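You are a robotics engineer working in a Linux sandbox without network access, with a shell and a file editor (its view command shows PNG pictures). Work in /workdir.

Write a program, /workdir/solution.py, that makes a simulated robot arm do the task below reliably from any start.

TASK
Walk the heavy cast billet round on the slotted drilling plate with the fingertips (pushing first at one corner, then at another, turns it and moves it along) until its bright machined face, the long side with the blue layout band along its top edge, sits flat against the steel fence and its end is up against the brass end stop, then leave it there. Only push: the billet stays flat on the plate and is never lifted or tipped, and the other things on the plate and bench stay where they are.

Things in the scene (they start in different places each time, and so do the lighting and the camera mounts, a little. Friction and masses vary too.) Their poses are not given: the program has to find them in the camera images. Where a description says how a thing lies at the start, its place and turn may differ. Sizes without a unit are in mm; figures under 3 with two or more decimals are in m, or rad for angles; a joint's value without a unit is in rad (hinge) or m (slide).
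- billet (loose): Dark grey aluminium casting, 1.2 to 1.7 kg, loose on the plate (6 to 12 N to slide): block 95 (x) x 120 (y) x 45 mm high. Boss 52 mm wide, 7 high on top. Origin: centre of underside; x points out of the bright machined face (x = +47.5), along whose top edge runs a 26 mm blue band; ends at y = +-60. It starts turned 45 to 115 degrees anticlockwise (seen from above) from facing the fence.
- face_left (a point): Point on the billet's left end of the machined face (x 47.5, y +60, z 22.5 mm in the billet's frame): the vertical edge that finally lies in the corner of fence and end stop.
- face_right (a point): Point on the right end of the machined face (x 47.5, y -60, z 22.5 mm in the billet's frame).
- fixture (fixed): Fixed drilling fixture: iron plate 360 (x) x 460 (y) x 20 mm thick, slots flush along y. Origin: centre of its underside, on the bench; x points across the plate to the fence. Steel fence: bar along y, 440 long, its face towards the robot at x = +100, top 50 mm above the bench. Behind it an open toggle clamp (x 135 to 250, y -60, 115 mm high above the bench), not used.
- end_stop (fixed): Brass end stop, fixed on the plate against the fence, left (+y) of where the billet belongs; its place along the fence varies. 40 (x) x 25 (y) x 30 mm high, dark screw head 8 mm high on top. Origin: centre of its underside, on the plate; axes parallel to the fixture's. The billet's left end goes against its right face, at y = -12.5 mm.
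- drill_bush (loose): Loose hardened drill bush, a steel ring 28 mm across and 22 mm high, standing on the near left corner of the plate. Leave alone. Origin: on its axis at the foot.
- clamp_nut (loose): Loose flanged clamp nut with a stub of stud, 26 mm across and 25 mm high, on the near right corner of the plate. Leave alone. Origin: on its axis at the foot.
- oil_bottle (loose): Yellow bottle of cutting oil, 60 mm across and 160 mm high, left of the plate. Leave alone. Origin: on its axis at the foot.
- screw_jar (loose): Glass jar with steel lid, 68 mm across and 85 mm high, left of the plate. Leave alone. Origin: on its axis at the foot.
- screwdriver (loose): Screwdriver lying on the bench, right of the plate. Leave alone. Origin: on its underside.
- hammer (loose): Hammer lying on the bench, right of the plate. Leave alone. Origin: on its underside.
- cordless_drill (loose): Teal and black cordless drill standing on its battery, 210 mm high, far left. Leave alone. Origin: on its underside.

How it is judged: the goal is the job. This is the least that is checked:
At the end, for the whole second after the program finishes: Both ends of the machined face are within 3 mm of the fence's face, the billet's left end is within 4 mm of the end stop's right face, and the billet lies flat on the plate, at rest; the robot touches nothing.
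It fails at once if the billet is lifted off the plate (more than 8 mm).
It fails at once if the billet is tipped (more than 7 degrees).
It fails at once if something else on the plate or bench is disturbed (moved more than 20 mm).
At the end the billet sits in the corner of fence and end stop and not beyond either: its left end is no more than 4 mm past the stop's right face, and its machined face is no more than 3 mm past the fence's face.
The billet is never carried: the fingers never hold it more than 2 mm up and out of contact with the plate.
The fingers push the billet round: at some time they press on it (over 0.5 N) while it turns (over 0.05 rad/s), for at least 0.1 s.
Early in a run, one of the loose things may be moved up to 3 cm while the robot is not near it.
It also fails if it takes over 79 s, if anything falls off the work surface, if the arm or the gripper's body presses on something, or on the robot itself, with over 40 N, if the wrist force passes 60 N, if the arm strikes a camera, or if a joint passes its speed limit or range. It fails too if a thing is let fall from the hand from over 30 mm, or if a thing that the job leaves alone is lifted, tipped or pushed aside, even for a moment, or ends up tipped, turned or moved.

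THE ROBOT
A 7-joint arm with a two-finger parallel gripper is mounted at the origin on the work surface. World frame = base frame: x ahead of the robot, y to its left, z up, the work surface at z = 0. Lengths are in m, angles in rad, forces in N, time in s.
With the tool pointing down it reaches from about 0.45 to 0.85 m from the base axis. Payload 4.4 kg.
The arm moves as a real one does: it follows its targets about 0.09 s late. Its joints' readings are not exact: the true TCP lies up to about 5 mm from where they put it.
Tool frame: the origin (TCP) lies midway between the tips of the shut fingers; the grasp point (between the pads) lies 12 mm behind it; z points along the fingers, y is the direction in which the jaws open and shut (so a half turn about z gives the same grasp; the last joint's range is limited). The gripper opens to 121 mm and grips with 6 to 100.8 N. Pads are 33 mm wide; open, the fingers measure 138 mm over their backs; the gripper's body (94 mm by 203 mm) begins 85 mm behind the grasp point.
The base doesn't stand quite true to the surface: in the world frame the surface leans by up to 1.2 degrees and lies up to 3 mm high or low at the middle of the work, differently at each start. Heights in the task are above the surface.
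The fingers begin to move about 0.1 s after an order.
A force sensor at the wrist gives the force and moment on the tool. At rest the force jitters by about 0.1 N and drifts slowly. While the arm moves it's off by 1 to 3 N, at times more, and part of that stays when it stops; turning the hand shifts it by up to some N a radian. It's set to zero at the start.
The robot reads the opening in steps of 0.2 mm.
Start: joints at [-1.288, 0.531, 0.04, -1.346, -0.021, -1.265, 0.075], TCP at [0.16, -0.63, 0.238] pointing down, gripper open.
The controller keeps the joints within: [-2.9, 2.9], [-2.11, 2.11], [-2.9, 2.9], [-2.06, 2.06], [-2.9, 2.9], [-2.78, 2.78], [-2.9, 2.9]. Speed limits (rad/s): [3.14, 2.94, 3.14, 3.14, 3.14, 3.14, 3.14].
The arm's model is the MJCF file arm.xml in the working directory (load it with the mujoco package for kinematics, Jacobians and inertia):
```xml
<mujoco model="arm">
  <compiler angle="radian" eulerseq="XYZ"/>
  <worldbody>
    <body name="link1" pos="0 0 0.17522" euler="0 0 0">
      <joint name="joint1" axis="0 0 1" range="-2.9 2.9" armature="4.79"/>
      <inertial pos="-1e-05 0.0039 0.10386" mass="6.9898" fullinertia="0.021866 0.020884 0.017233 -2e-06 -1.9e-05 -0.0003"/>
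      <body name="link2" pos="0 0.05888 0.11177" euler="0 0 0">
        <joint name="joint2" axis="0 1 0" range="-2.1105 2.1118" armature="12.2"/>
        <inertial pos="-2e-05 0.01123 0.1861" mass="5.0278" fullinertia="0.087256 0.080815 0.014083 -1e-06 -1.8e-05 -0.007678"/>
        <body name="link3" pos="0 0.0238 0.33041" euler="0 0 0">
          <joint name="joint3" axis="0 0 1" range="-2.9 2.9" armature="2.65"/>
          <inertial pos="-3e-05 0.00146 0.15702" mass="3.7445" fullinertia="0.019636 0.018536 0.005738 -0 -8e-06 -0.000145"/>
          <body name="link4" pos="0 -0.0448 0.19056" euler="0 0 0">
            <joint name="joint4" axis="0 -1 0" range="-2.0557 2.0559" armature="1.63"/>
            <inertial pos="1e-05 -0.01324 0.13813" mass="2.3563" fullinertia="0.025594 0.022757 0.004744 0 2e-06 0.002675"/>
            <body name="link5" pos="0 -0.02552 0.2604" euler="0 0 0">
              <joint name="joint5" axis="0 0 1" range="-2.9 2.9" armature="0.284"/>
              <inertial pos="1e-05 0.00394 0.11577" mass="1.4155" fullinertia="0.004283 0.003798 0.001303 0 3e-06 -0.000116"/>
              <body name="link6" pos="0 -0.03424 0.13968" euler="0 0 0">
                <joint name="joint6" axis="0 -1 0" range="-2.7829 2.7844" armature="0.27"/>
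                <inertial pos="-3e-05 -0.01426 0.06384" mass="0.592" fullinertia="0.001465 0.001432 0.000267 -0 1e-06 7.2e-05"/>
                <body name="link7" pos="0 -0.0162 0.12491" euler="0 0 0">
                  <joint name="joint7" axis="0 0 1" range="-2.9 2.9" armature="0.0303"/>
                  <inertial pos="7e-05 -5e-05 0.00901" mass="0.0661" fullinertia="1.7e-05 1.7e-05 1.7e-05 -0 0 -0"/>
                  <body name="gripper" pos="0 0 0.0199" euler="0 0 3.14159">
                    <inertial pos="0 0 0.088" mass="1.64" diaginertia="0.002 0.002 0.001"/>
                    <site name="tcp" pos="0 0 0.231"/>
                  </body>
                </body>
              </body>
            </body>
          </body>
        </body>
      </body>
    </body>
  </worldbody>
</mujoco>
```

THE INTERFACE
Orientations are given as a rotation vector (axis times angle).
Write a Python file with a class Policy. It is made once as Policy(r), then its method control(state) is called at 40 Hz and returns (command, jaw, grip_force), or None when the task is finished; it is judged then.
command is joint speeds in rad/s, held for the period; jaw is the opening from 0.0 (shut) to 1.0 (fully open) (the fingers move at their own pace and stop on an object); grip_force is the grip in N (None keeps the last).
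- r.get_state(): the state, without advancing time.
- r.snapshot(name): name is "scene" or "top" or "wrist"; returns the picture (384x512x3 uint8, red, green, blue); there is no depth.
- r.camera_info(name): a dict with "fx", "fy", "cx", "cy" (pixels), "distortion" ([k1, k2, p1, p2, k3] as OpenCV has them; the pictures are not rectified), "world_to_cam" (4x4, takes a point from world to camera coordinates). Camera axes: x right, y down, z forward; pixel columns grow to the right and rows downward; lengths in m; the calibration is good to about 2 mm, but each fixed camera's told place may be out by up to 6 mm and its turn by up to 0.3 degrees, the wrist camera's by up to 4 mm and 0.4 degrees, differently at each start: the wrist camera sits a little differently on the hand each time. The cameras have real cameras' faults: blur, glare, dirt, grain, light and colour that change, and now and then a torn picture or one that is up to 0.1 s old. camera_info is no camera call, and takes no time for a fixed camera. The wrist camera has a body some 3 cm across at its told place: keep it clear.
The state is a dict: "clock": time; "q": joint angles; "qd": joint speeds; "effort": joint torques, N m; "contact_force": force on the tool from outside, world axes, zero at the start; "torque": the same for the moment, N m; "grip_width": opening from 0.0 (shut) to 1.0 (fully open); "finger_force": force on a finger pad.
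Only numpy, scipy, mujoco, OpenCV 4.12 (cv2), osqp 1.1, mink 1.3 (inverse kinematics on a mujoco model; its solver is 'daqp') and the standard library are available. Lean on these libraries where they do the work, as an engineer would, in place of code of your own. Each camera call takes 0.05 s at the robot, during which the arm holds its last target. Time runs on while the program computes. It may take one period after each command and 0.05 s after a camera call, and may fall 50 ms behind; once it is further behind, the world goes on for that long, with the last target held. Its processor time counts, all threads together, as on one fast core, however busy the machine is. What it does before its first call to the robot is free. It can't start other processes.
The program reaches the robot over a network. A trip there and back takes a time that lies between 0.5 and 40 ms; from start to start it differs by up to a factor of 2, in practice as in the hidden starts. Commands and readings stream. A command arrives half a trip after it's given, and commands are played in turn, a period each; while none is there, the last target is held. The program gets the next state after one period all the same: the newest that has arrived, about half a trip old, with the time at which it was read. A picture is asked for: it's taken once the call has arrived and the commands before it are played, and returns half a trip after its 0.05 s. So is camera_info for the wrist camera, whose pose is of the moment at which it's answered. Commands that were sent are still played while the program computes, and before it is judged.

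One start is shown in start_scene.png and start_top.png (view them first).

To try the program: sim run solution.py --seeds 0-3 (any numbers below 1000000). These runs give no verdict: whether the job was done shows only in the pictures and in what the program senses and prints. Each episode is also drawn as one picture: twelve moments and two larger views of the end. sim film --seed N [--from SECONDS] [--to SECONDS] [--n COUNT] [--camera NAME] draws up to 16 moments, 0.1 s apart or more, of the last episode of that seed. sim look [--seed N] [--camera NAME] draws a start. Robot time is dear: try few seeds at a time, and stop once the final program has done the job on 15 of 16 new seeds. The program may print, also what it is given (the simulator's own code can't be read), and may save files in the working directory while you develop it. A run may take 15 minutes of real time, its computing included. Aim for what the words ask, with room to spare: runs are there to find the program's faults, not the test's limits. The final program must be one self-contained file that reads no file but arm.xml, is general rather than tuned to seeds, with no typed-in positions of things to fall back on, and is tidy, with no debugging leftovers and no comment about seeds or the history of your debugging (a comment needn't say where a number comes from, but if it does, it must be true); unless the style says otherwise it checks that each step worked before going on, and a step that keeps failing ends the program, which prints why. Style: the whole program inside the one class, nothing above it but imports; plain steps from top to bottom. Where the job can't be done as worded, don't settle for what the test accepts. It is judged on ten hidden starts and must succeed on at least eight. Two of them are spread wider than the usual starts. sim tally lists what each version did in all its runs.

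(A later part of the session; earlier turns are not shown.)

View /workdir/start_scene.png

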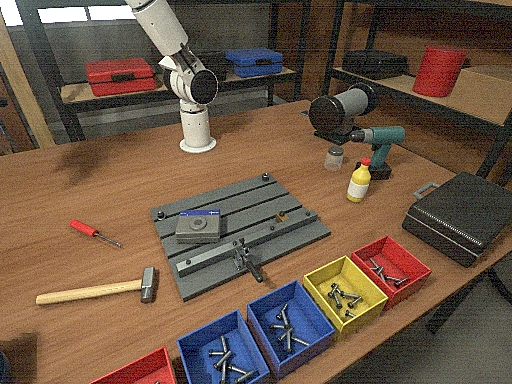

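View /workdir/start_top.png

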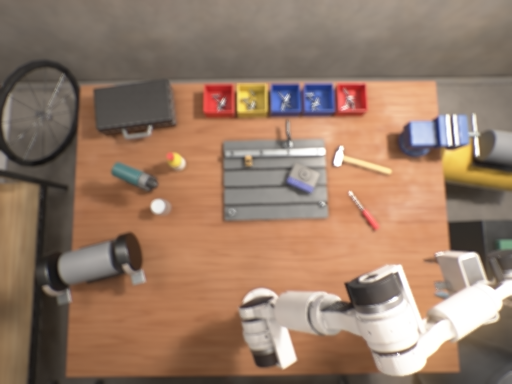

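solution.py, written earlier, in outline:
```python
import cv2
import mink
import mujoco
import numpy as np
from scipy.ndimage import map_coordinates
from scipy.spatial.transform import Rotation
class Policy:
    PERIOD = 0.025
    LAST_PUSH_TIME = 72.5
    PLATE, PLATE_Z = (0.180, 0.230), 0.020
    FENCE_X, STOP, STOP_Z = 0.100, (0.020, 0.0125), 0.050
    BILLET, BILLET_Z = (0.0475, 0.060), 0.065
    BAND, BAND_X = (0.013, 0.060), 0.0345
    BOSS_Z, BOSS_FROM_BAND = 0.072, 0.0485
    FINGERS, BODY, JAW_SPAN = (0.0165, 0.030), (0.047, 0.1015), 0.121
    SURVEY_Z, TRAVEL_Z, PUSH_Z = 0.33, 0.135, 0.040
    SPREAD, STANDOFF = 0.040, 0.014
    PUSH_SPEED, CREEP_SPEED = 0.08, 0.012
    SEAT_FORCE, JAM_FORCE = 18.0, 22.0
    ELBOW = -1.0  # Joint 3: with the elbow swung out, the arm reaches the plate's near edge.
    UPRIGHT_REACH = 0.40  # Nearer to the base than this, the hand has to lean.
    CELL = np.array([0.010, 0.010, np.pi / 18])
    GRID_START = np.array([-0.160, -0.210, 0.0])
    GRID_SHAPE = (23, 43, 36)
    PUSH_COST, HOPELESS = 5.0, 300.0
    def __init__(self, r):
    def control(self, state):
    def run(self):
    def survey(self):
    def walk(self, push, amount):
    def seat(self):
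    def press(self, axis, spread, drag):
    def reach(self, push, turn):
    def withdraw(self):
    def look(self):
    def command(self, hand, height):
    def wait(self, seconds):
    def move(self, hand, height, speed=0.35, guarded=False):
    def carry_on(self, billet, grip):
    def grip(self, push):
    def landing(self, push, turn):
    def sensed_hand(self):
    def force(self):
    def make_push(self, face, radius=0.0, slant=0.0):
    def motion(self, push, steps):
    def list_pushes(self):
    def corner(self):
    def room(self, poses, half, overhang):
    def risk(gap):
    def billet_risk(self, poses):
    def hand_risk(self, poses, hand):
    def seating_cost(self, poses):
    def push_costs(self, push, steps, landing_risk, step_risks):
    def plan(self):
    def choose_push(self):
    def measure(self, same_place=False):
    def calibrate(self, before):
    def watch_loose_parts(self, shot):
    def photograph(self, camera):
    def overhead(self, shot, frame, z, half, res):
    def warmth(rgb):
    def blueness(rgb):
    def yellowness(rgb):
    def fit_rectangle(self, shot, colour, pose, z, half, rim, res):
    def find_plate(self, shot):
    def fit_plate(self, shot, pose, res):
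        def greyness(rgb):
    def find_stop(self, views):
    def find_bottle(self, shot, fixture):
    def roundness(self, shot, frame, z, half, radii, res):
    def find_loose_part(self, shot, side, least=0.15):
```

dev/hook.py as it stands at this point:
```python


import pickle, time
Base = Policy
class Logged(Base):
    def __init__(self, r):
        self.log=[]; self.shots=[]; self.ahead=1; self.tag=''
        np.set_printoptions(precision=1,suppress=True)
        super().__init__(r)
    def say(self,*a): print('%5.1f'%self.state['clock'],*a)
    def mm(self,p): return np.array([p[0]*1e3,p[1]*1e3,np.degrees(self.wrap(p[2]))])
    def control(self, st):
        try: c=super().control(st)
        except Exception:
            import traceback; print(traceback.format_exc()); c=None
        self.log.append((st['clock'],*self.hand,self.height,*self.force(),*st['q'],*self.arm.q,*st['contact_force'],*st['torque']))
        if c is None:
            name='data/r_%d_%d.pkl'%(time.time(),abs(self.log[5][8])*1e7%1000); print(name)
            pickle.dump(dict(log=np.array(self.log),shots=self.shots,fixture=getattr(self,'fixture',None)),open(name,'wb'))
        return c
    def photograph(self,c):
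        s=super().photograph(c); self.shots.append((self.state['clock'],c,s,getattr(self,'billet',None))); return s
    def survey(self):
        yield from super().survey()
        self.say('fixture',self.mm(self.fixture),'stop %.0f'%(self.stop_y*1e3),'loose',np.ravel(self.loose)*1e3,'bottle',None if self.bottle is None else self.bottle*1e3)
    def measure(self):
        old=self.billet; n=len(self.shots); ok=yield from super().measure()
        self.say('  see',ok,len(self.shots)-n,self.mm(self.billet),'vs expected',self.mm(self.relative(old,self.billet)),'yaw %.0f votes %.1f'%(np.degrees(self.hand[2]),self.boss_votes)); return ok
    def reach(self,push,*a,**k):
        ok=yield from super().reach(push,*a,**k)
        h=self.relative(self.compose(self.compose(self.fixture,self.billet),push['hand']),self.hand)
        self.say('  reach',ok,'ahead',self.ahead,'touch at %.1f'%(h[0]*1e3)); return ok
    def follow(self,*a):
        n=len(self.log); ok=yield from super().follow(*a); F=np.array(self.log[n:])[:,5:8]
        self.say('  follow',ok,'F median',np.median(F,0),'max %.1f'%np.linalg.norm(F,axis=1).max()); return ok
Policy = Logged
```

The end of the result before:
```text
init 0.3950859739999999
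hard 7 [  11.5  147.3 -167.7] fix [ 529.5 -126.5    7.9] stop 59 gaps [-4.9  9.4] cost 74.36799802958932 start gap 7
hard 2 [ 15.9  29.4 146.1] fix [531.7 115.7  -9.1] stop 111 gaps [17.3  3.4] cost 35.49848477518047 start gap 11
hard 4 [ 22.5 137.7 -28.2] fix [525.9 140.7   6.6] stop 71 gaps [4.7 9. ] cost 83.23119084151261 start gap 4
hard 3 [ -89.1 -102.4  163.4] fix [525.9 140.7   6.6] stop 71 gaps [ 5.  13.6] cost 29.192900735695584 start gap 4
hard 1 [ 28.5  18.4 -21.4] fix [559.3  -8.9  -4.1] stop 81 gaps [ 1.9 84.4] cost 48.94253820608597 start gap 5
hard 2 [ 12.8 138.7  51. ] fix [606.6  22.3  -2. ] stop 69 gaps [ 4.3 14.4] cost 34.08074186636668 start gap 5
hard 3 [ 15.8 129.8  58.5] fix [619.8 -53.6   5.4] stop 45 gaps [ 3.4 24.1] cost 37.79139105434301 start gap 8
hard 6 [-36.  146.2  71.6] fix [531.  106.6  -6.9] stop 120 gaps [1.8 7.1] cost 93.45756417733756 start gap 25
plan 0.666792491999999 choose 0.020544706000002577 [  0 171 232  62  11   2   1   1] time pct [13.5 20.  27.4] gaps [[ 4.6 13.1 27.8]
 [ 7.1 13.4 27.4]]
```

```bash
cd /workdir; cat > dev/hook.py <<'EOF'


import pickle, time
Base = Policy
class Policy(Base):
    def __init__(self, r):
        self.log=[]; self.shots=[]; self.final=None
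        np.set_printoptions(precision=1,suppress=True)
        super().__init__(r)
    def say(self,*a): print('%5.1f'%self.state['clock'],*a)
    def mm(self,p): return np.array([p[0]*1e3,p[1]*1e3,np.degrees(self.wrap(p[2]))])
    def control(self, st):
        try: c=super().control(st)
        except Exception:
            import traceback; print(traceback.format_exc()); c=None
        self.log.append((st['clock'],*self.hand,self.height,*self.force(),*st['q'],*self.arm.q,*st['contact_force'],*st['torque']))
        if c is None:
            name='data/r_%d_%d.pkl'%(time.time(),self.fixture[0]*1e6%1000); print(name)
            pickle.dump(dict(log=np.array(self.log),shots=self.shots,fixture=self.fixture,stop_y=self.stop_y,final=self.final,billet=self.billet,loose=self.loose),open(name,'wb'))
        return c
    def run(self):
        yield from super().run()
        self.say('END shift',self.camera_shift*1e3,'nloose',len(self.loose),'err',self.mm(self.billet-self.corner()))
        if self.state['clock']<75:
            self.jaw=0.
            yield from self.move(self.compose(self.fixture,[0.1-0.083,self.stop_y+0.0117,0]),0.10); yield from self.wait(0.35)
            self.final=[self.photograph('wrist') for _ in range(2)]
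    def photograph(self,c):
        s=super().photograph(c); self.shots.append((self.state['clock'],c,s,getattr(self,'billet',None),getattr(self,'fixture',None))); return s
    def survey(self):
        yield from super().survey()
        self.say('fixture',self.mm(self.fixture),'stop %.0f'%(self.stop_y*1e3),'loose',np.ravel(self.loose)*1e3,'bottle',None if self.bottle is None else self.bottle*1e3)
    def measure(self,**k):
        old=self.billet; n=len(self.shots); ok=super().measure(**k)
        self.say('   see',ok,len(self.shots)-n,self.mm(self.billet),'vs expected',self.mm(self.billet-old),'yaw %.0f'%np.degrees(self.hand[2]),self.loose[2:] or ''); return ok
    def choose_push(self):
        p,a=super().choose_push()
        self.say('seat' if p is None else 'push hand %s turn %.0f len %.0f'%(self.mm(p['hand']),np.degrees(p['turn']*a),p['stride']*a*1e3),'cost %.1f'%self.planned_cost); return p,a
    def reach(self,*a):
        ok=yield from super().reach(*a); self.n0=len(self.log); return ok
    def withdraw(self):
        F=np.array(self.log[self.n0:])[:,5:8]
        self.say('   F med',np.median(F,0),'last',F[-1],'max %.1f'%np.linalg.norm(F,axis=1).max(),'z %.1f'%(self.height*1e3),'ahead',self.ahead,'felt-corner',self.mm(self.billet-self.corner()))
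        yield from super().withdraw()
EOF
cat > dev/final.py <<'EOF'
import sys,pickle,glob,numpy as np,cv2
sys.path.insert(0,'.'); from solution import Policy
P=Policy.__new__(Policy); out=[]
for f in sorted(glob.glob('data/r_*'))[-int(sys.argv[1]):]:
    D=pickle.load(open(f,'rb'))
    if not D.get('final'): print(f,'no final'); continue
    fr=P.compose(D['fixture'],[0.085,D['stop_y']-0.05,np.pi/2*-1])
    rgb,_,x,y=P.overhead(D['final'][1],fr,0.058,(0.085,0.035),0.00022)
    im=rgb.astype('u1')[::-1,:,::-1].copy(); cv2.putText(im,f[-12:-4],(5,310),0,.6,(0,0,255),2); cv2.line(im,(700,300),(700+int(.003/.00022),300),(0,0,255),3); cv2.putText(im,'3mm',(720,305),0,.5,(0,0,255))
    out.append(im)
if len(out)%2: out.append(out[0]*0)
cv2.imwrite('m.png',np.vstack([np.hstack(out[i:i+2]) for i in range(0,len(out),2)]))
EOF
cat solution.py dev/hook.py > dev/run.py; sim run dev/run.py --seeds 1-4; python dev/final.py 4
```

View /workdir/m.png

```text
seed 1: ran (38.0 s, 0.56 s of it while the program computed)
  peaks (forces smoothed over 0.04 s; joint_speed as a share of its limit): {'wrist_N': 20.87, 'joint_speed': 0.86}
  printed:
      2.5 fixture [578.8 -11.2   7.7] stop 70 loose [-146.5  208.5 -148.  -196.5] bottle [108. 422.]
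      3.7    see True 2 [  -6.6 -132.2  174.2] vs expected [0.2 1.4 0.1] yaw 8 
      3.7 push hand [-13.5  76.5 -90. ] turn 86 len 164 cost 16.9
      9.4    F med [ 3.1  1.6 -1.3] last [ 4.1  3.2 -2.9] max 6.1 z 40.0 ahead -1 felt-corner [-112.5  -72.1 -100. ]
     11.0    see True 2 [-60.2 -57.5 -99.9] vs expected [-0.2  4.1  0.1] yaw -2 
     11.0 push hand [-64. -26.   0.] turn 100 len 194 cost 9.8
     12.4    see True 2 [-60.  -57.9 -99.9] vs expected [ 0.2 -0.4 -0. ] yaw -92 
     16.6    F med [ 1.8 -2.1  1.7] last [ 1.1 -1.8 -1.5] max 4.7 z 39.7 ahead 1 felt-corner [ -48.5 -144.6   -0. ]
     17.9    see True 2 [   3.8 -137.3   -0.2] vs expected [-0.3 -3.3 -0.2] yaw 8 
     17.9 seat cost 2.5
     18.4    see True 2 [   4.1 -136.9   -0.2] vs expected [0.3 0.4 0. ] yaw 8 
     21.8    F med [ 3.2 -0.4  1.8] last [19.7 -3.  -5.7] max 21.0 z 40.5 ahead 1 felt-corner [   1.2 -147.3   -0.1]
     23.0    see True 2 [  53.9 -136.7   -0. ] vs expected [0.2 0.1 0. ] yaw 8 
     29.0    F med [ 3.9 -2.5  0.4] last [19.   0.4  2.4] max 19.5 z 40.0 ahead -1 felt-corner [ 4.   1.3 -0.2]
     30.8    see True 2 [54.6  9.6 -0.7] vs expected [-1.8 -2.2 -0.5] yaw -82 
     32.1    see True 2 [54.5  9.8 -0.8] vs expected [-0.2  0.2 -0.1] yaw 7 
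     34.3    F med [13.2  0.3 -4.7] last [20.  -0.3 -6. ] max 21.2 z 41.0 ahead 1 felt-corner [ 1.7 -0.4 -0.1]
     35.6    see True 2 [54.7  9.9 -0.8] vs expected [ 0.5 -0.3 -0.6] yaw 8 
    Done: the billet sits against the fence and the end stop.
     35.6 END shift [-2.1  2.   0. ] nloose 2 err [ 2.2 -0.6 -0.8]
    data/r_1799218281_208.pkl
seed 2: ran (37.82 s, 1.42 s of it while the program computed)
  peaks (forces smoothed over 0.04 s; joint_speed as a share of its limit): {'wrist_N': 21.36, 'joint_speed': 0.84}
  printed:
      2.4 fixture [537.3 -19.6  -7.4] stop 94 loose [-145.   202.5 -121.  -187.5] bottle [ 12. 448.]
      3.6    see True 2 [ -22.3   -0.6 -146.2] vs expected [-4.5  6.9  2.2] yaw -7 
      3.6 push hand [-64. -26.   0.] turn 56 len 109 cost 14.7
      6.2    see True 2 [ -22.    -0.2 -146.1] vs expected [0.3 0.5 0.2] yaw -154 
      9.4    F med [ 2.  -0.4  1.9] last [ 2.8  0.7 -0.2] max 5.1 z 39.9 ahead 1 felt-corner [-103.2  -88.8  -89.8]
     10.6    see True 2 [-52.4 -54.  -90.3] vs expected [-1.7  0.3 -0.4] yaw -97 
     10.6 push hand [ 13.5 -76.5  90. ] turn 90 len 173 cost 8.1
     11.9    see True 2 [-52.7 -54.7 -90.2] vs expected [-0.3 -0.7  0. ] yaw -8 [array([-0.1,  0.2])]
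    Something has moved since the push was planned.
     11.9 push hand [ 13.5 -76.5  90. ] turn 90 len 173 cost 8.1
     13.1    see True 2 [-52.7 -54.8 -90.2] vs expected [-0.  -0.1  0. ] yaw -8 [array([-0.1,  0.2])]
     17.1    F med [ 3.1 -0.9 -2.2] last [ 3.1  0.2 -1.6] max 5.7 z 40.8 ahead 1 felt-corner [-40.  -24.3   0. ]
     18.2    see True 2 [13.2  8.2 -0.5] vs expected [ 0.6 -2.  -0.5] yaw 83 [array([-0.1,  0.2])]
     18.2 seat cost 0.8
     19.6    see True 2 [13.2  8.6 -0.5] vs expected [-0.   0.4 -0. ] yaw -8 [array([-0.1,  0.2])]
     22.6    F med [ 4.3  0.5 -1.9] last [20.4  1.2 -6.2] max 21.6 z 40.9 ahead 1 felt-corner [ -2.2 -26.4   0. ]
     23.9    see True 2 [50.7  8.3 -0. ] vs expected [ 0.3  0.2 -0.1] yaw -7 [array([-0.1,  0.2])]
     25.3    see True 2 [50.7  7.8  0. ] vs expected [ 0.  -0.5  0. ] yaw 83 [array([-0.1,  0.2])]
     28.5    F med [ 4.6 -3.8  0.3] last [18.9 -4.9  3.8] max 20.3 z 39.6 ahead 1 felt-corner [-0.4  0.9 -0.1]
     29.7    see False 4 [52.1 35.4 -0.1] vs expected [0. 0. 0.] yaw 83 [array([-0.1,  0.2])]
     30.6    see True 2 [50.7 31.6 -0.5] vs expected [-1.4 -3.8 -0.4] yaw 83 [array([-0.1,  0.2])]
     31.9    see True 2 [50.9 33.2 -0.4] vs expected [0.2 1.6 0.2] yaw -8 [array([-0.1,  0.2])]
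     34.1    F med [13.   1.3 -5. ] last [19.5  1.4 -6.5] max 20.8 z 41.0 ahead 1 felt-corner [-2.4 -1.  -0.1]
     35.4    see True 2 [50.8 33.4 -0.5] vs expected [ 0.7 -0.1 -0.4] yaw -7 [array([-0.1,  0.2])]
    Done: the billet sits against the fence and the end stop.
     35.4 END shift [-3.1 -2.1  0. ] nloose 3 err [-1.7 -1.1 -0.5]
    data/r_1799218281_717.pkl
seed 3: ran (32.77 s, 0.66 s of it while the program computed)
  peaks (forces smoothed over 0.04 s; joint_speed as a share of its limit): {'wrist_N': 20.82, 'joint_speed': 0.86}
  printed:
      2.2 fixture [ 564.4 -114.7    1.3] stop 72 loose [-143.5  201.  -148.  -192. ] bottle None
      3.4    see True 2 [-69.1 -63.  -66.8] vs expected [0.5 0.9 0.2] yaw 1 [array([-0.1,  0.2])]
      3.4 push hand [-64. -26.   0.] turn 67 len 130 cost 8.8
      5.1    see True 2 [-69.2 -62.8 -66.9] vs expected [-0.   0.2 -0.1] yaw -66 [array([-0.1,  0.2])]
      8.6    F med [ 3.3  0.  -0.8] last [ 4.   1.3 -2.5] max 7.1 z 40.4 ahead 1 felt-corner [ -62.  -113.8   -0.1]
      9.8    see True 2 [  -9.3 -104.7   -0.5] vs expected [ 0.1 -2.4 -0.4] yaw 1 [array([-0.1,  0.2])]
      9.8 seat cost 2.2
     10.3    see True 2 [  -9.4 -104.3   -0.5] vs expected [-0.1  0.4 -0. ] yaw 1 [array([-0.1,  0.2])]
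     13.7    F med [ 3.9 -0.2 -4.1] last [19.4 -1.7 -6.1] max 20.8 z 42.1 ahead 1 felt-corner [  -2.2 -116.1   -0.1]
     15.0    see True 2 [  51.1 -104.3   -0. ] vs expected [0.8 0.4 0.1] yaw 1 [array([-0.1,  0.2])]
     20.5    F med [ 4.2 -2.9 -1.1] last [19.5 -2.1  3.5] max 20.2 z 40.1 ahead -1 felt-corner [ 0.3  0.5 -0.2]
     22.3    see True 2 [51.3  9.  -0.7] vs expected [-1.5 -2.9 -0.5] yaw -89 [array([-0.1,  0.2])]
     23.6    see False 4 [51.3  9.  -0.7] vs expected [0. 0. 0.] yaw 1 [array([-0.1,  0.2])]
     26.0    F med [12.9  0.5 -4.7] last [20.  -0.2 -5.5] max 21.1 z 40.8 ahead 1 felt-corner [-2.  -2.4 -0.2]
     27.4    see False 4 [50.5  9.1 -0.2] vs expected [0. 0. 0.] yaw 1 [array([-0.1,  0.2])]
     28.2    see False 4 [50.5  9.1 -0.2] vs expected [0. 0. 0.] yaw 1 [array([-0.1,  0.2])]
     29.1    see False 4 [50.5  9.1 -0.2] vs expected [0. 0. 0.] yaw 1 [array([-0.1,  0.2])]
     30.0    see False 4 [50.5  9.1 -0.2] vs expected [0. 0. 0.] yaw 1 [array([-0.1,  0.2])]
    Stopped: the wrist camera does not show the billet.
     30.0 END shift [-0.5 -0.5  0. ] nloose 3 err [-2.  -2.4 -0.2]
    data/r_1799218278_872.pkl
seed 4: ran (29.62 s, 1.4 s of it while the program computed)
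  peaks (forces smoothed over 0.04 s; joint_speed as a share of its limit): {'wrist_N': 21.44, 'joint_speed': 0.85}
  printed:
      2.4 fixture [577.6 -40.2  -7.2] stop 68 loose [-142.   208.5 -116.5 -178.5] bottle [-216.  436.]
      3.6    see True 2 [-86.4 -20.3 -75.9] vs expected [-1.1  0.8  0.3] yaw -7 
      3.6 push hand [-64. -26.   0.] turn 76 len 147 cost 8.8
      5.4    see True 2 [-86.5 -20.2 -75.9] vs expected [-0.1  0.1  0. ] yaw -83 
      9.1    F med [0.7 0.2 1.5] last [-0.   1.9 -1.7] max 2.9 z 40.0 ahead 1 felt-corner [-75.9 -76.9   0. ]
     10.3    see True 2 [-22.2 -71.6   0. ] vs expected [ 1.2 -2.3  0. ] yaw -7 
     10.3 seat cost 1.9
     10.9    see True 2 [-22.1 -71.2  -0. ] vs expected [ 0.1  0.5 -0.1] yaw -7 [array([-0.1,  0.2])]
    Something has moved since the push was planned.
     10.9 seat cost 1.9
     12.1    see True 2 [-22.1 -71.3   0. ] vs expected [-0.  -0.1  0. ] yaw -7 [array([-0.1,  0.2])]
     15.8    F med [2.6 0.1 1. ] last [20.5 -3.  -6.4] max 21.9 z 40.7 ahead 1 felt-corner [  0.3 -78.5  -0.1]
     17.1    see True 2 [ 54.  -70.8   0.3] vs expected [1.2 0.2 0.3] yaw -7 [array([-0.1,  0.2])]
     18.4    see True 2 [ 53.8 -70.6   0.2] vs expected [-0.2  0.2 -0. ] yaw 83 [array([-0.1,  0.2])]
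     22.4    F med [ 2.9 -1.3  1.1] last [18.9 -0.4  5. ] max 19.9 z 39.7 ahead 1 felt-corner [ 3.4  1.8 -0.3]
     23.6    see False 4 [55.9  9.3 -0.3] vs expected [0. 0. 0.] yaw 83 [array([-0.1,  0.2])]
     24.5    see False 4 [55.9  9.3 -0.3] vs expected [0. 0. 0.] yaw 83 [array([-0.1,  0.2])]
     26.0    see False 4 [55.9  9.3 -0.3] vs expected [0. 0. 0.] yaw -7 [array([-0.1,  0.2])]
     26.8    see False 4 [55.9  9.3 -0.3] vs expected [0. 0. 0.] yaw -7 [array([-0.1,  0.2])]
    Stopped: the wrist camera does not show the billet.
     26.8 END shift [ 0.  -0.5  0. ] nloose 3 err [ 3.4  1.8 -0.3]
    data/r_1799218278_604.pkl
seed 1 drawn, picture: /workdir/pics/film_20_1.png
seed 2 drawn, picture: /workdir/pics/film_20_2.png
seed 3 drawn, picture: /workdir/pics/film_20_3.png
seed 4 drawn, picture: /workdir/pics/film_20_4.png
4 run
```

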